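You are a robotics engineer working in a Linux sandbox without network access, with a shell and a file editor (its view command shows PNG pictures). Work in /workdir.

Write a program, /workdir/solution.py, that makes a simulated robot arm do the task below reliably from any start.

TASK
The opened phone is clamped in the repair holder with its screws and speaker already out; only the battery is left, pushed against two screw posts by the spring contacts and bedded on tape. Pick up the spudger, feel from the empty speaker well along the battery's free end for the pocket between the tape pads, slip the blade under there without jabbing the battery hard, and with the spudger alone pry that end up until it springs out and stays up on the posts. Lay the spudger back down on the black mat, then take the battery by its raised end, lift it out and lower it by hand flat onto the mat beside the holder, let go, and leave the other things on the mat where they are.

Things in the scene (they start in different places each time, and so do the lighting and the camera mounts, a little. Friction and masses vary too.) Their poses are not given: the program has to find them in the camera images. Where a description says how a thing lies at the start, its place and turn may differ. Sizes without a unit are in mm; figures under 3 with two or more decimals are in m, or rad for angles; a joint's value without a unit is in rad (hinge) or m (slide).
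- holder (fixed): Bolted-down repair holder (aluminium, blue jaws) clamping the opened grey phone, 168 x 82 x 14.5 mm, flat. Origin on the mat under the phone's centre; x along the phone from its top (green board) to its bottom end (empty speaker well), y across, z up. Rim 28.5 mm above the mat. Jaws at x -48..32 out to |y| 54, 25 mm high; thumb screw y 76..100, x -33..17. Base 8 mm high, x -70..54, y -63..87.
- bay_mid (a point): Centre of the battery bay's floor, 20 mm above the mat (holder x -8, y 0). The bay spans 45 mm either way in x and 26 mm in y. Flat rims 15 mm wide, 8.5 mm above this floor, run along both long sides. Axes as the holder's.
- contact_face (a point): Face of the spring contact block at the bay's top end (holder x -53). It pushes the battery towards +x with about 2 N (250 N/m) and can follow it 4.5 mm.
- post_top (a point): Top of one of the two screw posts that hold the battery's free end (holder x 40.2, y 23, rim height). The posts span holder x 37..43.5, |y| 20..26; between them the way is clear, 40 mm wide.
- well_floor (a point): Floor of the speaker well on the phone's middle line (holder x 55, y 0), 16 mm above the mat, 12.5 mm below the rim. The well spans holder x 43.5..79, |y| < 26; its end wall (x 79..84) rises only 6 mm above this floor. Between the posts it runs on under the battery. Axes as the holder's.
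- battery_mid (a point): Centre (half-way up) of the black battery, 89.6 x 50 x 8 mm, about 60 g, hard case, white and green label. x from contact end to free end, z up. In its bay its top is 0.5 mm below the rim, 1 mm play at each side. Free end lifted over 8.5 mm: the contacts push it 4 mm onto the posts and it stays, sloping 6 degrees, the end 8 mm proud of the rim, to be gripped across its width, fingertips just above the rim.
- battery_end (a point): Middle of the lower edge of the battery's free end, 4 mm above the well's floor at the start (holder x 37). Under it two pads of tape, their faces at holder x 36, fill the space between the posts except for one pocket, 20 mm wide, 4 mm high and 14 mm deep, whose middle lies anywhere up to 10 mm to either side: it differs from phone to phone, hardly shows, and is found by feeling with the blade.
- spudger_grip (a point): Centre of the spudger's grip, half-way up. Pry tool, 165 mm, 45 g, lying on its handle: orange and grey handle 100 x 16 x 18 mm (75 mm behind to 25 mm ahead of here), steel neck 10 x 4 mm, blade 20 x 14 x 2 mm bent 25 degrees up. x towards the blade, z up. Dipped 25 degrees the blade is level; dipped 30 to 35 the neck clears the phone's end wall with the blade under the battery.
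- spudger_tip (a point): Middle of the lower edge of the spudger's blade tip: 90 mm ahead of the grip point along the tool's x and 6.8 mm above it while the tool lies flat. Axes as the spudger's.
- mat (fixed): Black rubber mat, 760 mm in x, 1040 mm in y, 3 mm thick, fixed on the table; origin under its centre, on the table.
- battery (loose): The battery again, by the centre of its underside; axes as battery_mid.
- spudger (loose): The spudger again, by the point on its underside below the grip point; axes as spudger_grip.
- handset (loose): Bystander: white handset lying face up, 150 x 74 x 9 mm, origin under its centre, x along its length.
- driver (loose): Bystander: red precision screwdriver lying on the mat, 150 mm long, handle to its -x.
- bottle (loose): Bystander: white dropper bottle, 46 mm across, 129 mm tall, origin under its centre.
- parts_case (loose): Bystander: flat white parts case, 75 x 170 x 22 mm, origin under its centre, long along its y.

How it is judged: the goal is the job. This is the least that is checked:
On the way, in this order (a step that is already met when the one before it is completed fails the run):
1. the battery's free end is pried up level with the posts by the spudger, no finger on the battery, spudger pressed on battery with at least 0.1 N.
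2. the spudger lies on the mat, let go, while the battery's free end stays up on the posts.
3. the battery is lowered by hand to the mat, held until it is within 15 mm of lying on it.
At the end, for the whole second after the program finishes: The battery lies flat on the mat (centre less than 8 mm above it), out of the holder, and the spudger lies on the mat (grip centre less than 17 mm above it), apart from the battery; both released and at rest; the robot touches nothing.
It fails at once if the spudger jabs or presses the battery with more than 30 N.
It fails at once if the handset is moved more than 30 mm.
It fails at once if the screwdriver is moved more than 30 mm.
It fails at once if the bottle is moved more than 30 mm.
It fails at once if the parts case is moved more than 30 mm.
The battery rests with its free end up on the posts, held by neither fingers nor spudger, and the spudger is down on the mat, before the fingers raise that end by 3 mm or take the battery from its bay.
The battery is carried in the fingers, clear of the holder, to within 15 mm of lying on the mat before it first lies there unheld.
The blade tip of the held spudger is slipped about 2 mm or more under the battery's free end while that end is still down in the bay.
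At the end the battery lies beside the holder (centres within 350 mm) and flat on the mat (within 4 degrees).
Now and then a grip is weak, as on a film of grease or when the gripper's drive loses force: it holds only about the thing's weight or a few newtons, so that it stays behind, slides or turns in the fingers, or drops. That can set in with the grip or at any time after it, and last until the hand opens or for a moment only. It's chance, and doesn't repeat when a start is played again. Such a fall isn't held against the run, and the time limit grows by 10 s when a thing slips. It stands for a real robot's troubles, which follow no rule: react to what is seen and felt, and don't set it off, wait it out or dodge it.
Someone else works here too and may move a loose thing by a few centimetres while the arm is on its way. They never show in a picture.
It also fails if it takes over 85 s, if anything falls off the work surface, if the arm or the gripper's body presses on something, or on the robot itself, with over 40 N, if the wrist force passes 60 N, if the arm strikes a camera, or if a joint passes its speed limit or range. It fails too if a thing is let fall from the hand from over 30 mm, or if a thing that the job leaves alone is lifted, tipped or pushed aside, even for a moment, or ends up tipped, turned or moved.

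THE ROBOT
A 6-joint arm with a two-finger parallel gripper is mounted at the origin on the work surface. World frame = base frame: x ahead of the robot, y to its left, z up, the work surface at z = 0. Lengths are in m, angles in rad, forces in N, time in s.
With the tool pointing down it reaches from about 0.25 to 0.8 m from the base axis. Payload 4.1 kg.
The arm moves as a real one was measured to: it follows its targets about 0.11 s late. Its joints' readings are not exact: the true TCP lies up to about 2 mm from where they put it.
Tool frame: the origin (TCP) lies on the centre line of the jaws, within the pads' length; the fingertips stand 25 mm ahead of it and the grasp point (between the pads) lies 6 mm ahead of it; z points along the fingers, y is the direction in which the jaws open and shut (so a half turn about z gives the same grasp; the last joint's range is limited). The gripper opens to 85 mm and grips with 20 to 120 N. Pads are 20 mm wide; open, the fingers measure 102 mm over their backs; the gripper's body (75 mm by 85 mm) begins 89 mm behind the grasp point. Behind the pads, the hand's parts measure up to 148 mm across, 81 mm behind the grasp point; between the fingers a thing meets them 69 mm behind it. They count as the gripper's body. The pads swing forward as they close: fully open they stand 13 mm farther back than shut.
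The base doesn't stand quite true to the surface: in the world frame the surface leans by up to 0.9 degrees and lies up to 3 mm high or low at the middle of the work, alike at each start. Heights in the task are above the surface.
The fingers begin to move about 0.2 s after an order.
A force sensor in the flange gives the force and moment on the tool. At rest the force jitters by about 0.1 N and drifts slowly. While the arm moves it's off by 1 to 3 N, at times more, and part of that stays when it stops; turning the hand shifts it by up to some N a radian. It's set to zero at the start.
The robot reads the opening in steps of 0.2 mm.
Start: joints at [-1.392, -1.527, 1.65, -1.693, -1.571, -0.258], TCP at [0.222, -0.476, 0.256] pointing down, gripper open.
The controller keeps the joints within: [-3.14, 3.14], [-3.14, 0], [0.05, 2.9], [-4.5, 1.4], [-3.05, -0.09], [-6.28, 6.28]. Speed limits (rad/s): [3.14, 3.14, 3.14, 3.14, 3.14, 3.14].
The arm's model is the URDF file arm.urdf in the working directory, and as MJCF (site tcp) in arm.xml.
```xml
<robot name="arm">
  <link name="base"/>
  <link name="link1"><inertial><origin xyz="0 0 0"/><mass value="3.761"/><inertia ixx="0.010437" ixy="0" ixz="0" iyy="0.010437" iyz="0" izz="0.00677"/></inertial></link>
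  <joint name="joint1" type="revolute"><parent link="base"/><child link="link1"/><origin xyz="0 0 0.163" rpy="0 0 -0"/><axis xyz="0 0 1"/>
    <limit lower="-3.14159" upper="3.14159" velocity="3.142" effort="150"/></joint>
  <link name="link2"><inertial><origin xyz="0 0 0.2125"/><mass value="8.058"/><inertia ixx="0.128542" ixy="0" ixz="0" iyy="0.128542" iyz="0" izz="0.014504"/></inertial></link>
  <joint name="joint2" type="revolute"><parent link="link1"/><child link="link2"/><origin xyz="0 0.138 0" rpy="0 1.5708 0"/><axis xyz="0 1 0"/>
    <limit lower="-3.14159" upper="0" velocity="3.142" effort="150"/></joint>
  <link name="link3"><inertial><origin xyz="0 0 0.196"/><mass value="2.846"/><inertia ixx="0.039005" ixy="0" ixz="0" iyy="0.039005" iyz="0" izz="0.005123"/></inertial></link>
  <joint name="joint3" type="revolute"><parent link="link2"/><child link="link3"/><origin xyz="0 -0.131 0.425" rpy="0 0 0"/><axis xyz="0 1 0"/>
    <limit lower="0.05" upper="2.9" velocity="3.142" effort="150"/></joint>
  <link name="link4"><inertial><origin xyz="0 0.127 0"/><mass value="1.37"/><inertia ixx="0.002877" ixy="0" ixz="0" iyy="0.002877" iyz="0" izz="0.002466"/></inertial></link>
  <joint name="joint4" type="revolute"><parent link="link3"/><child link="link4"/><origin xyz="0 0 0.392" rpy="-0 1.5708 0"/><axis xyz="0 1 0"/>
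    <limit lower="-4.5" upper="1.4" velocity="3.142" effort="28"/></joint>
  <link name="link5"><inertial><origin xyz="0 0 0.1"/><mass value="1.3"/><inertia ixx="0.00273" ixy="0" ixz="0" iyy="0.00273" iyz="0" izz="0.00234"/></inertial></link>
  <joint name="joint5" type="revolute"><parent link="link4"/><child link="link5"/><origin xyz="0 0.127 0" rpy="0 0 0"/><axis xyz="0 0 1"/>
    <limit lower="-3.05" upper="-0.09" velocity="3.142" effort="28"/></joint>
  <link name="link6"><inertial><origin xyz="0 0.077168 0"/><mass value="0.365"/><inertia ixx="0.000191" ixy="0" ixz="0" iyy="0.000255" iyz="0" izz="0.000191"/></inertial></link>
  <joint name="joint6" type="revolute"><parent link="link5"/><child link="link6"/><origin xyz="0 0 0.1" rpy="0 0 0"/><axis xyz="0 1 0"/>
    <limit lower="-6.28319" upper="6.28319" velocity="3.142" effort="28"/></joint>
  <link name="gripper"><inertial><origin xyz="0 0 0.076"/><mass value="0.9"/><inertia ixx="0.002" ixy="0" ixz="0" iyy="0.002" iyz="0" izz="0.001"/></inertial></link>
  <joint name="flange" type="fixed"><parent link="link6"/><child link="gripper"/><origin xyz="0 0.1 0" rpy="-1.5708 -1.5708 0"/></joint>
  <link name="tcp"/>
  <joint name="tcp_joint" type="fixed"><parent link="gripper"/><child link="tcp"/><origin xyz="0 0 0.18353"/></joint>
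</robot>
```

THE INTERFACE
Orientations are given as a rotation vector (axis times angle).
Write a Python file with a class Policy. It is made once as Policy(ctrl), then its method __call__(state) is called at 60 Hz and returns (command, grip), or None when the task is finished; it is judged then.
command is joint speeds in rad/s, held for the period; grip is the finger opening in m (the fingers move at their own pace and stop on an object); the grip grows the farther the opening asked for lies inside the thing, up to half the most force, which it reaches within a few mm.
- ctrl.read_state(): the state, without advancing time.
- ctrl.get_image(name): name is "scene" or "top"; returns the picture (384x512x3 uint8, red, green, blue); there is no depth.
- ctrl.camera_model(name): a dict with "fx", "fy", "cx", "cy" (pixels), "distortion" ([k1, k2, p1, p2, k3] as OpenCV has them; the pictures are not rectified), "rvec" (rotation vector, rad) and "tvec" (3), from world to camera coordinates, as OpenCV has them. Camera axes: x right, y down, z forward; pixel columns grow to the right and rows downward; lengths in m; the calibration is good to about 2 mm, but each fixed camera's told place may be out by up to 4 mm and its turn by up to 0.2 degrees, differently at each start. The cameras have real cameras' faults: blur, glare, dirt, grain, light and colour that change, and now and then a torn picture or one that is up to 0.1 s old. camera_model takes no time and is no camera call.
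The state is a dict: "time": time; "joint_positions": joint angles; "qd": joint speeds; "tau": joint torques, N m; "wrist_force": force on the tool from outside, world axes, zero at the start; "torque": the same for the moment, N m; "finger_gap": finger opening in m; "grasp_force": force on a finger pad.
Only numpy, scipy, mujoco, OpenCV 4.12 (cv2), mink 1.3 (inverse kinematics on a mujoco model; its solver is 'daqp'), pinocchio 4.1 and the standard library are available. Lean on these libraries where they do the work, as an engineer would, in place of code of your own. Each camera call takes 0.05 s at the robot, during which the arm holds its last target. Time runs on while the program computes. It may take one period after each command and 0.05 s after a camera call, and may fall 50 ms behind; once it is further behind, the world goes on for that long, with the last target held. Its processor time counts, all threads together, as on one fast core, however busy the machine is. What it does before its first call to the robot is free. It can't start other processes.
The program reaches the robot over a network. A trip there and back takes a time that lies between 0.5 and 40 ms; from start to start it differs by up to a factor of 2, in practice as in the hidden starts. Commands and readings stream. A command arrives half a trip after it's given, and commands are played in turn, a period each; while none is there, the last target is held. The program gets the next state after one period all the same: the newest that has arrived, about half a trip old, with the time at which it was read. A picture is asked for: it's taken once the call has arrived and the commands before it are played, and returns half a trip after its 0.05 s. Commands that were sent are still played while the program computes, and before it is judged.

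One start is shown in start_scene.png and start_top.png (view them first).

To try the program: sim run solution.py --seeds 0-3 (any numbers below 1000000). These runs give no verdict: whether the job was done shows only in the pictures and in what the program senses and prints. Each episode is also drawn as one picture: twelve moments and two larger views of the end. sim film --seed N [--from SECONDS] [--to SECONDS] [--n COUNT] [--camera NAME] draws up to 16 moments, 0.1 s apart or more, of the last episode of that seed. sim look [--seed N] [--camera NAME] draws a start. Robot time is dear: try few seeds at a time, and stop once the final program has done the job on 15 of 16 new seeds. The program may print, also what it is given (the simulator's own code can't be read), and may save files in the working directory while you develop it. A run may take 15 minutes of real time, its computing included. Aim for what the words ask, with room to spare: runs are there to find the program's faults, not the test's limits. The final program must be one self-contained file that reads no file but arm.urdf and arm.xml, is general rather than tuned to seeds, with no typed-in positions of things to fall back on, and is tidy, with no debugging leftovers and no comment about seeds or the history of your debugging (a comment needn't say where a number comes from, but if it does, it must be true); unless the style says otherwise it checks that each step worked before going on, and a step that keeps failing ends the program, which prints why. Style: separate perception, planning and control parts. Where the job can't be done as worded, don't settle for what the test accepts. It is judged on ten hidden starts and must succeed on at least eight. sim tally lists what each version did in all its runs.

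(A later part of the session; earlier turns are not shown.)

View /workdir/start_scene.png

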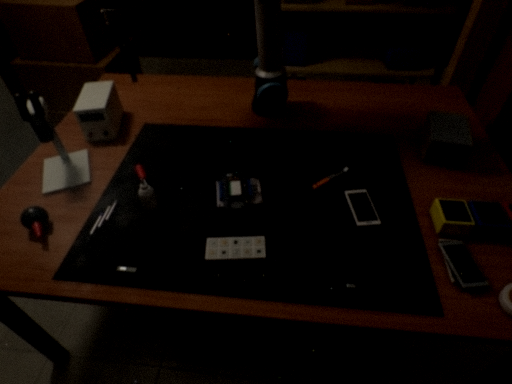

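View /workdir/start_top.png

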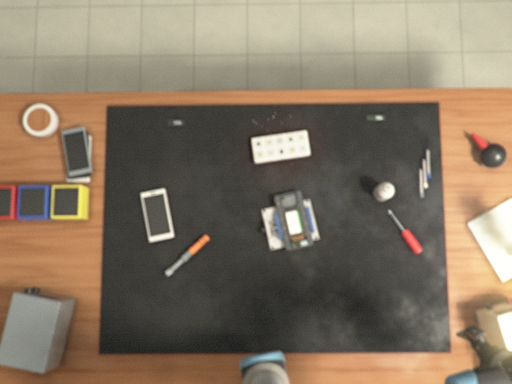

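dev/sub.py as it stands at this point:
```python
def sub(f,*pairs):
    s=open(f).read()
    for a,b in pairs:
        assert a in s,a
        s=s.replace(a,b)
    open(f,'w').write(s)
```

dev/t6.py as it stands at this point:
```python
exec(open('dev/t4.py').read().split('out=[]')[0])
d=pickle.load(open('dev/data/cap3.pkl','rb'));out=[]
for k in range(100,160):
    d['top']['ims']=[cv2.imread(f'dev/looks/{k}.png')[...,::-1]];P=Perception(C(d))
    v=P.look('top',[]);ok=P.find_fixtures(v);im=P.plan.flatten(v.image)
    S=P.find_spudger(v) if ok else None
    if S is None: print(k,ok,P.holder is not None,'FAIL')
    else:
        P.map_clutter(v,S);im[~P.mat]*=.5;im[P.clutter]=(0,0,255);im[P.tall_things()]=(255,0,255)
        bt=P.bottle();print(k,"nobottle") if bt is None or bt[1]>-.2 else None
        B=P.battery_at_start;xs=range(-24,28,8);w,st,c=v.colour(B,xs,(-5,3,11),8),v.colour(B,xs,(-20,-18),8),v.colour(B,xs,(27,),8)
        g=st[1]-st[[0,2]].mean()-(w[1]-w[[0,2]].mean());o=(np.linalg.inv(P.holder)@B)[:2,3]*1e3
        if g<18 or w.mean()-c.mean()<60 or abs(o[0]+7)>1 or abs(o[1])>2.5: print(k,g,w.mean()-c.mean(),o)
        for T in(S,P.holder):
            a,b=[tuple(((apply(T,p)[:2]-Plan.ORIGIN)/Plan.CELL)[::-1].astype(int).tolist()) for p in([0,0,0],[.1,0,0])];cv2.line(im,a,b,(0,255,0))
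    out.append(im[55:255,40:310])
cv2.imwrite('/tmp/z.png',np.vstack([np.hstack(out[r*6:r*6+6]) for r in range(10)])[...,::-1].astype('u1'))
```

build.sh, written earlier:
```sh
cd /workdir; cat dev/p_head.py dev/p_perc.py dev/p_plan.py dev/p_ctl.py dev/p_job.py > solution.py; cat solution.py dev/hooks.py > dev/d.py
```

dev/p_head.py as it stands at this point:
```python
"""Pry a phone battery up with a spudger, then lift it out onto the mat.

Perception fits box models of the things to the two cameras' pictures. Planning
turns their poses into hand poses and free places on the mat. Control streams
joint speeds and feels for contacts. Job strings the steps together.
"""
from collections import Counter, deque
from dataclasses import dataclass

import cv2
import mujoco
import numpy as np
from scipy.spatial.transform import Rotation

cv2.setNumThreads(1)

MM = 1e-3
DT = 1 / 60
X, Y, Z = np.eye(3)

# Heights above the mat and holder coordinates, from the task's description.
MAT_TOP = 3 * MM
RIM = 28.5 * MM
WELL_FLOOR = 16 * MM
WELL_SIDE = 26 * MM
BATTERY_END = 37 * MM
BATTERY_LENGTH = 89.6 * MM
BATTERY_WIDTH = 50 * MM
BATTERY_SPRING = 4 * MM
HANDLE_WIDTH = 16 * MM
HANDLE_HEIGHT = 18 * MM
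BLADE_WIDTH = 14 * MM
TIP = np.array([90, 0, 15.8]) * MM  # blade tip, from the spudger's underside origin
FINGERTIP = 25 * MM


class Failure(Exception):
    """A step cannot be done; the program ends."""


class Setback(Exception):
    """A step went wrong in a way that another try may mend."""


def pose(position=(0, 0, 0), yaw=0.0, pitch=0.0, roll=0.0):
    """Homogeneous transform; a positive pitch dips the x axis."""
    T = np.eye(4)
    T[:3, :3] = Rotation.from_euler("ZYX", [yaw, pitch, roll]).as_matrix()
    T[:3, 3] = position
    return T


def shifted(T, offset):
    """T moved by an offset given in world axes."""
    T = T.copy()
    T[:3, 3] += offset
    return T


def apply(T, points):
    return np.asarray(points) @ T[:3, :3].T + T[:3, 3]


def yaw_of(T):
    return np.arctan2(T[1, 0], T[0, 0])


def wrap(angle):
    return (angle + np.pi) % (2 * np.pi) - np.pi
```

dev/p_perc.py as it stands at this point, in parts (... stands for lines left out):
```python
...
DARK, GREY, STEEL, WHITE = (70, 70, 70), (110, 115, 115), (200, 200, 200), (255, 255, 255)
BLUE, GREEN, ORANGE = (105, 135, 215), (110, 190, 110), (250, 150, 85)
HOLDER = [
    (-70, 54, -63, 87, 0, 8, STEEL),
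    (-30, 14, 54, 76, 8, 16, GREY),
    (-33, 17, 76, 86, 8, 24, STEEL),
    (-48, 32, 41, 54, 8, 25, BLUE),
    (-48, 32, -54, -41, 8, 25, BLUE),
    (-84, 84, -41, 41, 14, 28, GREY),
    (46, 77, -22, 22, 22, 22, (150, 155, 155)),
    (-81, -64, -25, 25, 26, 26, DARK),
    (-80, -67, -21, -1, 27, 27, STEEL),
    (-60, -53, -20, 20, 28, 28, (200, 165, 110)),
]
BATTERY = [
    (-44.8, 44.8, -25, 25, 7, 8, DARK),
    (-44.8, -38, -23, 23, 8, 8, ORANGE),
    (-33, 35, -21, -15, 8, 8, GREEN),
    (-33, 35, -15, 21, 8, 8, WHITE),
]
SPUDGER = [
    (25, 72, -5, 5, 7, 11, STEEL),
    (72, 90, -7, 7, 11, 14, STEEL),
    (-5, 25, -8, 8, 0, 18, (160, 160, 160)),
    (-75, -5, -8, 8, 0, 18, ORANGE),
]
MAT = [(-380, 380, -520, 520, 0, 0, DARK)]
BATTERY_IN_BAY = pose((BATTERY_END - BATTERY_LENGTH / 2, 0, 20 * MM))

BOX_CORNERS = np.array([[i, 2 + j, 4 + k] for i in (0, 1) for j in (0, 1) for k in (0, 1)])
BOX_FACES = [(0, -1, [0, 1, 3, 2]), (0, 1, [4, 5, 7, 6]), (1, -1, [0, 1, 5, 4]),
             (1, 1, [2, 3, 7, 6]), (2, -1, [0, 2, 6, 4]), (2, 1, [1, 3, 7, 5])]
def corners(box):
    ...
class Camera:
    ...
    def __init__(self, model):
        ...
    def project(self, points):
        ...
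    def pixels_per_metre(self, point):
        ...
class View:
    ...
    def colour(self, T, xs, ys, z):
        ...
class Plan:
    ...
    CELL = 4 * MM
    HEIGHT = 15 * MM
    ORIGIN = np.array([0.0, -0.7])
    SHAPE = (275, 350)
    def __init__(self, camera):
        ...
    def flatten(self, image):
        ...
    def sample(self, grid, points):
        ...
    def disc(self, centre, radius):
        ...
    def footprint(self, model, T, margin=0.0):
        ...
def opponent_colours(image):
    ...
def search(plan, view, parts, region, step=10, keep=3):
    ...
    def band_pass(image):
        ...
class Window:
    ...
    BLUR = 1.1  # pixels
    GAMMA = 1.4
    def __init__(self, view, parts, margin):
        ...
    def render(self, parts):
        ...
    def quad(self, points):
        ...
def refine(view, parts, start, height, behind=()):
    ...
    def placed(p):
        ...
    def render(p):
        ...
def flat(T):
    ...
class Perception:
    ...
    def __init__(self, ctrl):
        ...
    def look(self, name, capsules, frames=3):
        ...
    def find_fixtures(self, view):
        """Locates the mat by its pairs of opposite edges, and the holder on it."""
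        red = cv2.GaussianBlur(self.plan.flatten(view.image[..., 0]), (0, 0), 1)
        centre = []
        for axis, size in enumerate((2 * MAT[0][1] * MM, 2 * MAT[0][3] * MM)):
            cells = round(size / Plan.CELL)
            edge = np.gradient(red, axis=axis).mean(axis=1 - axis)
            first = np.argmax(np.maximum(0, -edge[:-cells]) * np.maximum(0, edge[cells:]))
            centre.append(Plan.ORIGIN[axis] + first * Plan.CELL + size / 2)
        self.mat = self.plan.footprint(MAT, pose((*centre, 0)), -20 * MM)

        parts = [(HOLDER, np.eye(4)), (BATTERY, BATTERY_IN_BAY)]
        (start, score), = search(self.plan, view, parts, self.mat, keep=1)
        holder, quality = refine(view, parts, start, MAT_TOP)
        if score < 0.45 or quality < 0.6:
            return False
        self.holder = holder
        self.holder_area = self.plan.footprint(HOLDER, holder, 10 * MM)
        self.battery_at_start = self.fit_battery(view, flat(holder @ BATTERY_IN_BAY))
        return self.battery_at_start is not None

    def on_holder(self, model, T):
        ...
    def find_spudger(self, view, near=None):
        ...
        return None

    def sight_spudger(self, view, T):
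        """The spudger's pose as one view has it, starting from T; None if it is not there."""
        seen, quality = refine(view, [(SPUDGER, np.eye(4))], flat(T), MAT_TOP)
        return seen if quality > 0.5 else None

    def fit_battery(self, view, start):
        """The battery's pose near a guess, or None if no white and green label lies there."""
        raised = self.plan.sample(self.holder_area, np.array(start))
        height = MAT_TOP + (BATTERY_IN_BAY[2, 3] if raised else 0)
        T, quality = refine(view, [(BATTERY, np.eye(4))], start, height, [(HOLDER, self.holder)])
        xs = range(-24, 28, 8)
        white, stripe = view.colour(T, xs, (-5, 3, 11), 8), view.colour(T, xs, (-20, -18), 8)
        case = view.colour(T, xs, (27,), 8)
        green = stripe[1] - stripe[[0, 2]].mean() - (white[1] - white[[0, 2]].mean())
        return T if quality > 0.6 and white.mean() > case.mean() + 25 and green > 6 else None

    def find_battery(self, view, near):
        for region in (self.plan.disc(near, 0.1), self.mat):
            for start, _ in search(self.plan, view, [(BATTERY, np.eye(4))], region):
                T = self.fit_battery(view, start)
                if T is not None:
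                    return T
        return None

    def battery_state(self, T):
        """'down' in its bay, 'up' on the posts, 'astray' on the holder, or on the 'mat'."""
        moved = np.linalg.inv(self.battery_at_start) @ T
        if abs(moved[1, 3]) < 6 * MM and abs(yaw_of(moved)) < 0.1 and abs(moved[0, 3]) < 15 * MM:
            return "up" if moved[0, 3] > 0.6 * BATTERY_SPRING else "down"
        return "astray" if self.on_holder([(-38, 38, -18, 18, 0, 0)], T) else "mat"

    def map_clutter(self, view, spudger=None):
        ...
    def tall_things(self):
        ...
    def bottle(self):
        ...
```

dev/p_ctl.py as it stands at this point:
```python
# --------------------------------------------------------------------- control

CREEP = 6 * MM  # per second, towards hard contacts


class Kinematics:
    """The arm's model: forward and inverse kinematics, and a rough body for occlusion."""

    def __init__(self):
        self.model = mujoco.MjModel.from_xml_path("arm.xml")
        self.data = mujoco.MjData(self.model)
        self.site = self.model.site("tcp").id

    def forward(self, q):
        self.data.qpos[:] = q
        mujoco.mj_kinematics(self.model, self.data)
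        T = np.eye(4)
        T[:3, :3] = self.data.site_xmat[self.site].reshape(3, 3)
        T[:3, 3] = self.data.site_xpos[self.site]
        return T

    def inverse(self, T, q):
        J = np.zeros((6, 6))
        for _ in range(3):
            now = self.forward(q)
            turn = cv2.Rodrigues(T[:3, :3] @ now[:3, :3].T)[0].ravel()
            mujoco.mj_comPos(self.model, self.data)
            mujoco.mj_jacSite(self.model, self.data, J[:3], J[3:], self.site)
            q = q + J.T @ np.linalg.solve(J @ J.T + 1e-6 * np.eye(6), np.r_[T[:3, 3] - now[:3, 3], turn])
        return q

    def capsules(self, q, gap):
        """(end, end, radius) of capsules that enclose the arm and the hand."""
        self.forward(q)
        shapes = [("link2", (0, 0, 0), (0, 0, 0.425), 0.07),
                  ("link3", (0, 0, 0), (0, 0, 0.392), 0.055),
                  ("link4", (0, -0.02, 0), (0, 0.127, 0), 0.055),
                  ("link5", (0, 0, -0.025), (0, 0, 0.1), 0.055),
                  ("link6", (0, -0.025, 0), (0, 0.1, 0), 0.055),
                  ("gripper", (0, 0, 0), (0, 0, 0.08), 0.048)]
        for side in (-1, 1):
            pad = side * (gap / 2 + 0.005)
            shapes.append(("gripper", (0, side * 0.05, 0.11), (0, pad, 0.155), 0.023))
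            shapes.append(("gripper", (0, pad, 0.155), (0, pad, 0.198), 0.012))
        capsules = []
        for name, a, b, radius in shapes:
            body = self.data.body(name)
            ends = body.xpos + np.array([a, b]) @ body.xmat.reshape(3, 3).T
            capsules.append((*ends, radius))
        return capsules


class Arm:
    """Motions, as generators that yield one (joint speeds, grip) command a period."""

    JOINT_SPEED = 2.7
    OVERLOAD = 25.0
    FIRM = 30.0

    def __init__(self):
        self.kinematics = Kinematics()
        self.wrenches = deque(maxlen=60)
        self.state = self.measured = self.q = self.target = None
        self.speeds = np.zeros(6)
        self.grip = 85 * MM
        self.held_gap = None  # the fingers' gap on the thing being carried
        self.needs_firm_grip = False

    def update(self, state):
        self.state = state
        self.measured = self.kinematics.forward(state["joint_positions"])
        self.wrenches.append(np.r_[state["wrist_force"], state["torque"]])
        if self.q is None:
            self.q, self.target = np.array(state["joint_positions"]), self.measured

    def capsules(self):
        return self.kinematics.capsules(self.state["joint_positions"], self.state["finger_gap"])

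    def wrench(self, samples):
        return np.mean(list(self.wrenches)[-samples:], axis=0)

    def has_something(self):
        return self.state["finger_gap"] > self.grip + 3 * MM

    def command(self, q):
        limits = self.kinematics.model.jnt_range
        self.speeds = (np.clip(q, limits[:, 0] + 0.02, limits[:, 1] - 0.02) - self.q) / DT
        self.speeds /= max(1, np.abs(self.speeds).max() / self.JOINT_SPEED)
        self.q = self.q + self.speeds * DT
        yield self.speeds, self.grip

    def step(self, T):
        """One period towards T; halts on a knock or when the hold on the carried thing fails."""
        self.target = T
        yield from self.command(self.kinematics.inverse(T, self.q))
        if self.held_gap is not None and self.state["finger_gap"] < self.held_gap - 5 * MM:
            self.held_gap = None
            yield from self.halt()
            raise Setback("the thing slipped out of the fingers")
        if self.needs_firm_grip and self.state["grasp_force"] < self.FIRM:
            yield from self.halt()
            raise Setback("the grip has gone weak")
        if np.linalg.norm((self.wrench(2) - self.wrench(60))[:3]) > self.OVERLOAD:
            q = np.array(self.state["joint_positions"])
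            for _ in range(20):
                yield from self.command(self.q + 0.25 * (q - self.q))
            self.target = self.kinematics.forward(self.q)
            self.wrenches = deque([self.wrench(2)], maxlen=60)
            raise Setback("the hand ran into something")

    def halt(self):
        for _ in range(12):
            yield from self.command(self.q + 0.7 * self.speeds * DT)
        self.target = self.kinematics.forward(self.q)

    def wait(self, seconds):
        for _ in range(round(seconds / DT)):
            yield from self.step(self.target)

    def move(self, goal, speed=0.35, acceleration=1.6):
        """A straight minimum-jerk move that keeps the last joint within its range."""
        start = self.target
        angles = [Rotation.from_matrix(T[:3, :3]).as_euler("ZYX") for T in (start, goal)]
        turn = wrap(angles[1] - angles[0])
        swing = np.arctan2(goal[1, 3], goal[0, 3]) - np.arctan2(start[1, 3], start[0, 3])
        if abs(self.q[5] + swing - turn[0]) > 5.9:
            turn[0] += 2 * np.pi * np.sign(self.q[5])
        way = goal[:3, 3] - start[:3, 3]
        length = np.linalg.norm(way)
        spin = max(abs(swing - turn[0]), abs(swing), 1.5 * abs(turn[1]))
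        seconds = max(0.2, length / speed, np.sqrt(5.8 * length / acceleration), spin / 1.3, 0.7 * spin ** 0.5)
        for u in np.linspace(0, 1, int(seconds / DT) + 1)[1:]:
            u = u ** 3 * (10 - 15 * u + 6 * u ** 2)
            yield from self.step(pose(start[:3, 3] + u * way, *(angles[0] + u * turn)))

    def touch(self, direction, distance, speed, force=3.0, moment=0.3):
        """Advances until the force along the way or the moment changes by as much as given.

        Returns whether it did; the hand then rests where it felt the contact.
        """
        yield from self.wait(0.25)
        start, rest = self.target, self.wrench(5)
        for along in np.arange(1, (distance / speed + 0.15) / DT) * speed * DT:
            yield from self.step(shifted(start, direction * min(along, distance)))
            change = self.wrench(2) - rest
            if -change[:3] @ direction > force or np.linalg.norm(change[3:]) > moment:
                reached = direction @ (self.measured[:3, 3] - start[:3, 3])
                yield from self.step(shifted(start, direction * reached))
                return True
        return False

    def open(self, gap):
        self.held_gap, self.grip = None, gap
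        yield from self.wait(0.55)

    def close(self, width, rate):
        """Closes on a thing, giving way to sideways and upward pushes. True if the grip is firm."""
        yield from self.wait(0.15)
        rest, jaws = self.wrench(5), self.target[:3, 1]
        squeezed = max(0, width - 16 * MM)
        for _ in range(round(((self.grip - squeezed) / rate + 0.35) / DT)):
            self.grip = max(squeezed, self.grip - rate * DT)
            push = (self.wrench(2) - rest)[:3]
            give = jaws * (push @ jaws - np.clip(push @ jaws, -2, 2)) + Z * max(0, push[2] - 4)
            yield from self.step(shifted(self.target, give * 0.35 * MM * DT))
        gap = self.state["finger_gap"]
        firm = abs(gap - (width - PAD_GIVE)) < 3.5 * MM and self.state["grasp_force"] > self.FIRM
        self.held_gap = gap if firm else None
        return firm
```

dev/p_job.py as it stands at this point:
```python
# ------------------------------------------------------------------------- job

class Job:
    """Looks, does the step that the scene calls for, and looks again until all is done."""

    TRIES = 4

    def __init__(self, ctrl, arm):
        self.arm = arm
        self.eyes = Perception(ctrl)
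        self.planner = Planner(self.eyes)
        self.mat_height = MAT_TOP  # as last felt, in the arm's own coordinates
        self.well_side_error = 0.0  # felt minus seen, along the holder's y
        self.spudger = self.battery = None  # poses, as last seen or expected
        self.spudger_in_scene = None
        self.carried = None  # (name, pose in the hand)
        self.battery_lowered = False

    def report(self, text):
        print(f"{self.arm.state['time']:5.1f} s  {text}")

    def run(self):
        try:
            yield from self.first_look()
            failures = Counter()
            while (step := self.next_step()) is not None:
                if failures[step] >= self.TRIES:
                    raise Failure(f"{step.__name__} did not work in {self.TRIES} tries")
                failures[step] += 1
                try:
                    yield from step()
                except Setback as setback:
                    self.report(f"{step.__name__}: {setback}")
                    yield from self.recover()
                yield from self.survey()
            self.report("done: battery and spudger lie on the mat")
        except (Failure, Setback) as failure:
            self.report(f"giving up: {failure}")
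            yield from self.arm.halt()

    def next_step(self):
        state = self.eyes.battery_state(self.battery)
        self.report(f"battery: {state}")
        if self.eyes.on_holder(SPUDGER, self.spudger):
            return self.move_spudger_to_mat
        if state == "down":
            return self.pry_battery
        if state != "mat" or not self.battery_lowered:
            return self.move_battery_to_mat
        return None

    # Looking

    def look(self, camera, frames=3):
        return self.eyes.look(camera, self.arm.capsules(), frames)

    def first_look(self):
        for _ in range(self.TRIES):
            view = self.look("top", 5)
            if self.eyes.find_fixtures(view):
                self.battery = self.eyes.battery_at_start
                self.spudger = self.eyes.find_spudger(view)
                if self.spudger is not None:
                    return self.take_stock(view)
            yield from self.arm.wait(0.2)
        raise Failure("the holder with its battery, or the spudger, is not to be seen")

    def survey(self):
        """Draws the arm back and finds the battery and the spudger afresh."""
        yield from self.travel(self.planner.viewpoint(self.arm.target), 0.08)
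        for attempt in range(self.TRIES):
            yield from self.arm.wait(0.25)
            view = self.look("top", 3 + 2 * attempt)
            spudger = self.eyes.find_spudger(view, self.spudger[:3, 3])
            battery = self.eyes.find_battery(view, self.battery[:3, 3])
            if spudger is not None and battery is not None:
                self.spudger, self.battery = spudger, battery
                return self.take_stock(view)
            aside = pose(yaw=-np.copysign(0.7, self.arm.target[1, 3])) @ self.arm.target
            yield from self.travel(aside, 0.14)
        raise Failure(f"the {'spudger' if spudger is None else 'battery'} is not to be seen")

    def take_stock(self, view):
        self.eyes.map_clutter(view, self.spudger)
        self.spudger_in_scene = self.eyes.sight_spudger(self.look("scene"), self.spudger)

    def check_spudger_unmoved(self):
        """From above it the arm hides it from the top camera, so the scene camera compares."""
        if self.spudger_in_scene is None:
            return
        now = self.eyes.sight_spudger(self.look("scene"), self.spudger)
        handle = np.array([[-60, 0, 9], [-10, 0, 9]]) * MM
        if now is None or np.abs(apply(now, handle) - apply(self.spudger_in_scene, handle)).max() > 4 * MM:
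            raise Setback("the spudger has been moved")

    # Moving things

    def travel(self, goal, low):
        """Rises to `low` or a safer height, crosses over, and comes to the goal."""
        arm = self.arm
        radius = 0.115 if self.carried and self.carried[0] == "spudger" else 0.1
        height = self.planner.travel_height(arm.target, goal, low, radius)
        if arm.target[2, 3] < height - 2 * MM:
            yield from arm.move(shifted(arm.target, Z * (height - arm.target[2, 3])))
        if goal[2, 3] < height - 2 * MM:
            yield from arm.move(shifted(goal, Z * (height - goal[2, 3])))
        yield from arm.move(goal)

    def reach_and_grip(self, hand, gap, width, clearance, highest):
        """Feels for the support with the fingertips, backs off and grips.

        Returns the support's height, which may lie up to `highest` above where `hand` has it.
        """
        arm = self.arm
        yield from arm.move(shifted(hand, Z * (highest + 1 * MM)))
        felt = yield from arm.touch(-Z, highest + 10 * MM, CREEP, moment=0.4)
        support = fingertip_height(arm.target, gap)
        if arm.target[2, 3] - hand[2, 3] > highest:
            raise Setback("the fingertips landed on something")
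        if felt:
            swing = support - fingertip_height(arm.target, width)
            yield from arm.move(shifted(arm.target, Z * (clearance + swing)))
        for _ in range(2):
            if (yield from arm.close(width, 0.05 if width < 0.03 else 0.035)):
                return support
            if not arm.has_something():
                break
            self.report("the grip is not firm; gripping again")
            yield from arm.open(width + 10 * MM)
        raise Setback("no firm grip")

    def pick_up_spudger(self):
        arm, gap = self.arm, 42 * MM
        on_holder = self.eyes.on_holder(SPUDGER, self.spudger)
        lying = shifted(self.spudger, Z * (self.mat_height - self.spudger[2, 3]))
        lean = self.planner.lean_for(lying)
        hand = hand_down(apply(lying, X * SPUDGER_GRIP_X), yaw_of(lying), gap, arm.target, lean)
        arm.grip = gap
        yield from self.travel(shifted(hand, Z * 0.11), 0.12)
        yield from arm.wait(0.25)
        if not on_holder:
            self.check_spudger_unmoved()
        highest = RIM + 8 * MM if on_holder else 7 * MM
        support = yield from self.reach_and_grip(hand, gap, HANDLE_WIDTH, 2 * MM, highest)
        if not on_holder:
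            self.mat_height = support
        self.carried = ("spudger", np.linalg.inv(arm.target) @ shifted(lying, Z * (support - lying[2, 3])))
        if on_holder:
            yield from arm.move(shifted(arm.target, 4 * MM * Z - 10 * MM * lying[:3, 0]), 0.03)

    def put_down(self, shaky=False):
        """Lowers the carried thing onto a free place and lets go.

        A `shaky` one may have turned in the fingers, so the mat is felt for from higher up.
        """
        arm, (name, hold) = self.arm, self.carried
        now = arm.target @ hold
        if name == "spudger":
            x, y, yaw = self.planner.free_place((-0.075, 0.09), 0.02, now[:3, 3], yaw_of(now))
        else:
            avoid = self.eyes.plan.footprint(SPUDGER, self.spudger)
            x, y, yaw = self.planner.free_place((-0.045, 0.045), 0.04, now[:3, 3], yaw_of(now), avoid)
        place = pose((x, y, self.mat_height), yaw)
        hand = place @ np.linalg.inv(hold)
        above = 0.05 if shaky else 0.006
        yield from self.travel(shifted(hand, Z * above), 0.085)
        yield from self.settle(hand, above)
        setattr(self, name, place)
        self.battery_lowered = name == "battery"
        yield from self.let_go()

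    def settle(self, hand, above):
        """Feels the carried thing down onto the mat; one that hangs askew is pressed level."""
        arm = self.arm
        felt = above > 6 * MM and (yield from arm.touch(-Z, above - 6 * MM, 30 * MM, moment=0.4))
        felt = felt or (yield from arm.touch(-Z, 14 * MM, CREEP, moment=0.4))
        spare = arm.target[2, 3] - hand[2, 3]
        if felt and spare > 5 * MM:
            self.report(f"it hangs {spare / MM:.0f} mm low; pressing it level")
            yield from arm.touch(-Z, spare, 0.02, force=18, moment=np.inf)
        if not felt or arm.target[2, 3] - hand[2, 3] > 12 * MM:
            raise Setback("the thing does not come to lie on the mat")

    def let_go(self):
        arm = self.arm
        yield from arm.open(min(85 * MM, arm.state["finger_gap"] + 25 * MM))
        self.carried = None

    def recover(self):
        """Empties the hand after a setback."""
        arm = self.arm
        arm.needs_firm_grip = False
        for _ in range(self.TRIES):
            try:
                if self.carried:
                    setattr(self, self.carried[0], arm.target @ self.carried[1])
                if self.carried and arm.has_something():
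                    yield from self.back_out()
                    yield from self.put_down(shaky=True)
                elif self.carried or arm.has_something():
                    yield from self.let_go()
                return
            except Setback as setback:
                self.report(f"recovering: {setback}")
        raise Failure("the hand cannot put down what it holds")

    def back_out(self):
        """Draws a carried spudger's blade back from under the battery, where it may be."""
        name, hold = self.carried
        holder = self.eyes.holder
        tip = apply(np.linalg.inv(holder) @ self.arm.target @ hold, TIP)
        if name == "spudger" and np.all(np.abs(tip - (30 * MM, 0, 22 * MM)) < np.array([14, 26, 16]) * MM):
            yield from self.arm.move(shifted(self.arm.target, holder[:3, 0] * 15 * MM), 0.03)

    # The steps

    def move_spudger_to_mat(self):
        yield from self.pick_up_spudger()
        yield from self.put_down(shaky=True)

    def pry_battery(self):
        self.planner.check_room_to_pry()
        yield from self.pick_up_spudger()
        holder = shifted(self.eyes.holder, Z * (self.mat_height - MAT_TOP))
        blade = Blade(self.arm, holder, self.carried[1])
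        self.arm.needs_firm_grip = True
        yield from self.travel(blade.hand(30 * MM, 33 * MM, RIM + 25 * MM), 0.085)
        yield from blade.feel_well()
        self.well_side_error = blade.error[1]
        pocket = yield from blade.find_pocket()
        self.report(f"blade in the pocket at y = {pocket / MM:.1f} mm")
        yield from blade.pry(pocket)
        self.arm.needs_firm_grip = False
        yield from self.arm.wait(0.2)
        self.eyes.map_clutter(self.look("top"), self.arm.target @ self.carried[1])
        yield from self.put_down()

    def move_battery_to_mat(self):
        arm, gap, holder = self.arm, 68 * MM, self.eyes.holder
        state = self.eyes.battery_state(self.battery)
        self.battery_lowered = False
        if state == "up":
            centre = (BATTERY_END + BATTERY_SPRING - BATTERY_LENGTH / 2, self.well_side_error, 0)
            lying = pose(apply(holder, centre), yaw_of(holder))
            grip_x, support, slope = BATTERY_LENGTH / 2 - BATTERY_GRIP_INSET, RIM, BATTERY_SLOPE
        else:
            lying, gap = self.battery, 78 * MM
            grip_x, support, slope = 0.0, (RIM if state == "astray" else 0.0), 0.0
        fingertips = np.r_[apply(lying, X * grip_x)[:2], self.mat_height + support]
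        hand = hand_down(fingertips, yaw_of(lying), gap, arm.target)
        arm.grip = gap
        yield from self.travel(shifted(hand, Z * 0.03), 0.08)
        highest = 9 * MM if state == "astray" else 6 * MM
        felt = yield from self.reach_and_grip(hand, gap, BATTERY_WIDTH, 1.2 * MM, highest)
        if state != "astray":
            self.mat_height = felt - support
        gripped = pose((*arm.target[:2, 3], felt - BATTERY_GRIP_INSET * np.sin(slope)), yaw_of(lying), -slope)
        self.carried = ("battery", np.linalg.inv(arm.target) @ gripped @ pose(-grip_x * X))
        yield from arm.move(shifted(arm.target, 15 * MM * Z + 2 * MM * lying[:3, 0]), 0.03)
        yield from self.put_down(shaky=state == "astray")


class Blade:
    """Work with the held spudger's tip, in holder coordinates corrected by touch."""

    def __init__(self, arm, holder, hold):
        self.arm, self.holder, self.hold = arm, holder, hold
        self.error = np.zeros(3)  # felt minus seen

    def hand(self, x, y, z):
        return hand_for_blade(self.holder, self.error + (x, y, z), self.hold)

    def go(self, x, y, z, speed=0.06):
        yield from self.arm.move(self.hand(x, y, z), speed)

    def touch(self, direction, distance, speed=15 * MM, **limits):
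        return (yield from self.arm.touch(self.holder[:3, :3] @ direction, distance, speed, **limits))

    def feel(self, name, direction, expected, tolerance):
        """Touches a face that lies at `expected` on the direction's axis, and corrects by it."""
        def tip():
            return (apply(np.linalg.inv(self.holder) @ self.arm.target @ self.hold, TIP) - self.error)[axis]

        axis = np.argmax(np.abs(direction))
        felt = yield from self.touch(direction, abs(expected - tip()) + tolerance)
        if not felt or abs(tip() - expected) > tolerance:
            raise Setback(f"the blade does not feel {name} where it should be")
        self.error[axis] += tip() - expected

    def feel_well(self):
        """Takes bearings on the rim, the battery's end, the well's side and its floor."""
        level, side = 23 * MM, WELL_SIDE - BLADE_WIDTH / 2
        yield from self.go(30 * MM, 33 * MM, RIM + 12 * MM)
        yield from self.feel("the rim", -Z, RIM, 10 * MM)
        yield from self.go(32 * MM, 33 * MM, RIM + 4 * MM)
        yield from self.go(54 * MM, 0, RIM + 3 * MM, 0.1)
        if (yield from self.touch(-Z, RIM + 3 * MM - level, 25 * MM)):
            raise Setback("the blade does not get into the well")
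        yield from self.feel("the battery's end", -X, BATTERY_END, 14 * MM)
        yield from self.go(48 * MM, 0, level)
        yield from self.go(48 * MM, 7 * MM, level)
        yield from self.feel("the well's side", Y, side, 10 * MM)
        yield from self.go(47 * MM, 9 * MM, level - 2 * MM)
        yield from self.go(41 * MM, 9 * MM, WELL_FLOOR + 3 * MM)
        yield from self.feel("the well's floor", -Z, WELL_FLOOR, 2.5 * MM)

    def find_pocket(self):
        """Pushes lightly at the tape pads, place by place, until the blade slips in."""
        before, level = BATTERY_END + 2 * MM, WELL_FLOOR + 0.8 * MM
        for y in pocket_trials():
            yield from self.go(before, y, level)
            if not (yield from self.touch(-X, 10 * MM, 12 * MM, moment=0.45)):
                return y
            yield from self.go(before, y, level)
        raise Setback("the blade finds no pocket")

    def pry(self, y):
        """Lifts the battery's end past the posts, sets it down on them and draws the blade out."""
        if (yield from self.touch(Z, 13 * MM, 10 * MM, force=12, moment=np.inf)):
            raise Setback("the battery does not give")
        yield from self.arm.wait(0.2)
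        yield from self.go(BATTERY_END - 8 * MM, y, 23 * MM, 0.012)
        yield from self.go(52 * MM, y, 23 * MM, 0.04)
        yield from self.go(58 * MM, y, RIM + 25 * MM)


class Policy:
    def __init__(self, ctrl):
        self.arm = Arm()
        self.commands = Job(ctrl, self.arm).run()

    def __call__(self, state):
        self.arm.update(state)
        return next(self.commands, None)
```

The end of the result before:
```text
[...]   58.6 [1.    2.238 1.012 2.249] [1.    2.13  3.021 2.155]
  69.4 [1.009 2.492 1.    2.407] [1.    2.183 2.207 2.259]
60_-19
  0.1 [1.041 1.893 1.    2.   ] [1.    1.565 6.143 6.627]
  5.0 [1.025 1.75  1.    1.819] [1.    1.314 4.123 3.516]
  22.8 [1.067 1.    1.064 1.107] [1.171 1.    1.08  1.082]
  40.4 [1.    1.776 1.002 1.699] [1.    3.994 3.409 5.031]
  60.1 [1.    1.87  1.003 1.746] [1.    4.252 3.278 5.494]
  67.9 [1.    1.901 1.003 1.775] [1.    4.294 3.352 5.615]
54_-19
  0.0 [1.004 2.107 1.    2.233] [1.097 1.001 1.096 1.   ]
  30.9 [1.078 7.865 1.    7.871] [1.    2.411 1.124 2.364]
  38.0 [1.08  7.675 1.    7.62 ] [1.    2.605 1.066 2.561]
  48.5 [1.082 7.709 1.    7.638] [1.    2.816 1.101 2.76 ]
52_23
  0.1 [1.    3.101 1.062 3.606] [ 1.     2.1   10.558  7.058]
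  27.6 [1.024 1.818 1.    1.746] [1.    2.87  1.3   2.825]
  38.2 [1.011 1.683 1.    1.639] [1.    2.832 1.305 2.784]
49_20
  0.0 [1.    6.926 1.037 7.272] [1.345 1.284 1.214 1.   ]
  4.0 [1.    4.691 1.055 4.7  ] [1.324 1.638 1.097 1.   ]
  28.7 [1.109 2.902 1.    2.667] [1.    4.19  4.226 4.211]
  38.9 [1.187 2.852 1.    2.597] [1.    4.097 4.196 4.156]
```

```bash
cd /workdir/dev; python - <<'E'
from sub import sub
sub('p_head.py',("BATTERY_END = 37 * MM\n","POST_FACE = 43.5 * MM\nBATTERY_END = 37 * MM\n"))
sub('p_perc.py',
("""    (-33, 35, -21, -15, 8, 8, GREEN),
    (-33, 35, -15, 21, 8, 8, WHITE),
]
""","""    (-33, 35, -20, 22, 8, 8, WHITE),
]
STRIPE = [(-33, 35, -21, -15, 8, 8, GREEN)]  # left out of the label's fit: glare can bleach it
"""),
("parts = [(HOLDER, np.eye(4)), (BATTERY, BATTERY_IN_BAY)]","parts = [(HOLDER, np.eye(4)), (BATTERY + STRIPE, BATTERY_IN_BAY)]"),
("search(self.plan, view, [(BATTERY, np.eye(4))], region)","search(self.plan, view, [(BATTERY + STRIPE, np.eye(4))], region)"),
("view.colour(T, xs, (-20, -18), 8)","view.colour(T, xs, (-21, -19), 8)"),
("case = view.colour(T, xs, (27,), 8)","case = view.colour(T, xs, (28,), 8)"),
("quality > 0.6 and white.mean() > case.mean() + 25 and green > 6","quality > 0.6 and white.mean() > case.mean() + 25 and green > 5"),
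("> 0.6 * BATTERY_SPRING","> BATTERY_SPRING / 2"),
("""    def fit_battery(""",'''    def blade_side(self, view, T):
        """For a spudger lying on its side: +1 if its blade bends towards its +y, else -1."""
        def match(side):
            roll = pose(HANDLE_WIDTH / 2 * Z, roll=-side * np.pi / 2) @ pose(-HANDLE_HEIGHT / 2 * Z)
            blade = roll @ pose(TIP, pitch=-np.radians(25))
            parts = [([(-20, 0, -7, 7, 0, 2)], blade), (SPUDGER[1:], roll)]
            return refine(view, parts, flat(T), MAT_TOP)[1]

        return max((1, -1), key=match)

    def fit_battery('''),
("""    (25, 72, -5, 5, 7, 11, STEEL),
    (72, 90, -7, 7, 11, 14, STEEL),
""","""    (72, 90, -7, 7, 11, 14, STEEL),
    (25, 72, -5, 5, 7, 11, STEEL),
"""))
s=open('p_ctl.py').read()
a=s.index('        for _ in range(round(((self.grip');b=s.index('        gap = self.state["finger_gap"]\n        firm')
s=s[:a]+'''        shut_for = 0.0
        for _ in range(round(4 / DT)):
            push = (self.wrench(2) - rest)[:3]
            sideways = push @ jaws
            if abs(sideways) < 5:
                self.grip = max(squeezed, self.grip - rate * DT)
            give = jaws * (sideways - np.clip(sideways, -2, 2)) + Z * max(0, push[2] - 4)
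            yield from self.step(shifted(self.target, give * 0.35 * MM * DT))
            shut_for += DT * (self.grip == squeezed)
            if shut_for > 0.35:
                break
'''+s[b:]
open('p_ctl.py','w').write(s)
s=open('p_job.py').read()
a=s.index('    def back_out');b=s.index('    # The steps')
s=s[:a]+'''    def back_out(self):
        """Gently draws a carried spudger's blade out of the phone, if it is in there."""
        name, hold = self.carried
        holder = self.eyes.holder
        x, y, z = apply(np.linalg.inv(holder) @ self.arm.target @ hold, TIP) / MM
        if name == "spudger" and 10 < x < 75 and abs(y) < 45 and z < 45:
            back = holder[:3, :3] @ (np.cos(0.35), 0, np.sin(0.35))
            yield from self.arm.touch(back, 18 * MM, 25 * MM, force=8, moment=2.0)
            yield from self.arm.touch(Z, 40 * MM, 50 * MM, force=8, moment=2.0)

    def right_spudger(self):
        """Rolls the gripped spudger off its side, with a fingertip moving forwards and up."""
        arm, gap = self.arm, 55 * MM
        lying = arm.target @ self.carried[1]
        push = -self.eyes.blade_side(self.top_view, self.spudger) * lying[:3, 1]
        yield from arm.open(gap)
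        self.carried = None
        start = shifted(arm.target, push * ((gap - HANDLE_HEIGHT) / 2 - 2 * MM))
        start = shifted(start, Z * (self.mat_height + 10 * MM - fingertip_height(start, gap)))
        yield from arm.move(start, 0.06)
        yield from arm.move(shifted(start, 18 * MM * push + 9 * MM * Z), 0.03)
        yield from arm.move(shifted(start, 32 * MM * push + 11 * MM * Z), 0.04)

'''+s[b:]
a=s.index('    def feel_well');b=s.index('    def find_pocket')
s=s[:a]+'''    def feel_well(self):
        """Takes bearings on the rim, the well's side, a post and the well's floor."""
        level, side = 23 * MM, WELL_SIDE - BLADE_WIDTH / 2
        yield from self.go(*self.ABOVE_RIM[:2], RIM + 12 * MM)
        yield from self.feel("the rim", -Z, RIM, 10 * MM)
        yield from self.go(*self.ABOVE_RIM[:2], RIM + 4 * MM)
        yield from self.go(57 * MM, 4 * MM, RIM + 4 * MM, 0.1)
        if (yield from self.touch(-Z, RIM + 4 * MM - level, 25 * MM)):
            raise Setback("the blade does not get into the well")
        yield from self.feel("the well's side", Y, side, 11 * MM)
        yield from self.go(57 * MM, side - 2 * MM, level)
        yield from self.feel("the post", -X, POST_FACE, 13 * MM)
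        yield from self.go(POST_FACE + 3 * MM, side - 3 * MM, level)
        yield from self.go(POST_FACE + 3 * MM, 9 * MM, level - 2 * MM)
        yield from self.go(BATTERY_END + 4 * MM, 9 * MM, WELL_FLOOR + 3 * MM)
        yield from self.feel("the well's floor", -Z, WELL_FLOOR, 2.5 * MM)

'''+s[b:]
open('p_job.py','w').write(s)
sub('p_job.py',
("    TRIES = 4\n","    TRIES = 5\n"),
("blade.hand(30 * MM, 33 * MM, RIM + 25 * MM)","blade.hand(*Blade.ABOVE_RIM)"),
('''corrected by touch."""
''','''corrected by touch."""

    ABOVE_RIM = (48 * MM, 34 * MM, RIM + 25 * MM)
'''),
("        self.spudger_in_scene = None\n","        self.top_view = self.spudger_in_scene = None  # from the last survey\n"),
("        self.eyes.map_clutter(view, self.spudger)\n","        self.top_view = view\n        self.eyes.map_clutter(view, self.spudger)\n"),
("""        holder = shifted(self.eyes.holder, Z""","""        if self.arm.held_gap + PAD_GIVE > HANDLE_HEIGHT - 0.5 * MM:
            self.report("the spudger lies on its side; rolling it over")
            return (yield from self.right_spudger())
        holder = shifted(self.eyes.holder, Z"""),
("""            if not arm.has_something():
                break
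            self.report("the grip is not firm; gripping again")
            yield from arm.open(width + 10 * MM)
""","""            between_fingers = arm.has_something()
            yield from arm.open(width + 10 * MM if between_fingers else gap)
            if not between_fingers:
                break
            self.report("the grip is not firm; opened to grip again")
"""),
("""        highest = RIM + 8 * MM if on_holder else 9 * MM""","") if 0 else ("""        highest = RIM + 8 * MM if on_holder else 7 * MM
""","""        fingers = [(-14, 14, -32, 32, 0, 0)]
        highest = RIM + 8 * MM if self.eyes.on_holder(fingers, hand) else 7 * MM
"""),
)
E
cd ..; sh dev/build.sh;  OPENBLAS_NUM_THREADS=1 python dev/t6.py
cat dev/d.py dev/inject.py > dev/i.py; cat >> dev/i.py <<'E'
def pick(H):
    k=(round(H[0,3],2),round(H[1,3],2))
    return {(.6,-.19):[('pry',.75,'drop',0),('put_down:battery',.1,'drop',0)],
            (.47,.05):[('carry',1.3,'drop',0),('put_down:battery',.7,'drop',0)]}.get(k,[])
E
sim run dev/i.py --seeds 9,11
```

```text
109 25.13794 97.62109 [-6.6052  2.6563]
116 16.780762 66.47981 [-7.3164  0.2955]
123 9.075195 81.39518 [-7.2719  1.0817]
125 15.64624 128.2067 [-7.0942  1.6902]
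seed 9: ran (60.57 s, 2.72 s of it while the program computed)
  peaks (forces smoothed over 0.04 s; joint_speed as a share of its limit): {'wrist_N': 9.97, 'joint_speed': 0.7}; upsets: ['spudger was moved 22 mm at 2.8 s']
  printed:
      0.0 s  battery: down
       FAULTS [('pry', 0.75, 'drop', 0), ('put_down:battery', 0.1, 'drop', 0)]
      3.6 s  pry_battery: the spudger has been moved
         shift [-0.2 -0.1]
      4.9 s  battery: down
         error [-1.4 -2.9  2.9]
     22.4 s  blade in the pocket at y = 0.0 mm
       INJECT 23.1 ('pry', 0.75, 'drop', 0)
     23.6 s  pry_battery: the grip has gone weak
     24.0 s  recovering: the thing slipped out of the fingers
         shift [ 3.2 -2. ]
     26.0 s  battery: up
         shift [ 3.1 -0.6]
     38.8 s  battery: up
       INJECT 44.5 ('put_down:battery', 0.1, 'drop', 0)
     45.4 s  move_battery_to_mat: the thing slipped out of the fingers
         shift [ 3.1 -1.1]
     47.2 s  battery: up
     58.5 s  battery: mat
     58.5 s  done: battery and spudger lie on the mat
         dev/data/r_60_-19.pkl mat 4.3
seed 11: ran (67.5 s, 2.25 s of it while the program computed)
  peaks (forces smoothed over 0.04 s; joint_speed as a share of its limit): {'wrist_N': 27.11, 'joint_speed': 0.85}
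  printed:
      0.0 s  battery: down
       FAULTS [('carry', 1.3, 'drop', 0), ('put_down:battery', 0.7, 'drop', 0)]
       INJECT 8.0 ('carry', 1.3, 'drop', 0)
      8.4 s  pry_battery: the grip has gone weak
      8.8 s  recovering: the thing slipped out of the fingers
         shift [-1.1 -0. ]
     11.0 s  battery: down
     13.8 s  pry_battery: the spudger has been moved
         shift [-0.8  0.2]
     16.1 s  battery: down
         error [ 1.1 -1.4 -1.9]
     33.6 s  blade in the pocket at y = 0.0 mm
         shift [ 2.8 -0.8]
     42.4 s  battery: up
       INJECT 49.1 ('put_down:battery', 0.7, 'drop', 0)
     49.9 s  move_battery_to_mat: the thing slipped out of the fingers
     51.9 s  battery: mat
     65.5 s  battery: mat
     65.5 s  done: battery and spudger lie on the mat
         dev/data/r_46_5.pkl mat 3.0
seed 9 drawn, picture: /workdir/pics/film_32_9.png
seed 11 drawn, picture: /workdir/pics/film_32_11.png
2 run
```

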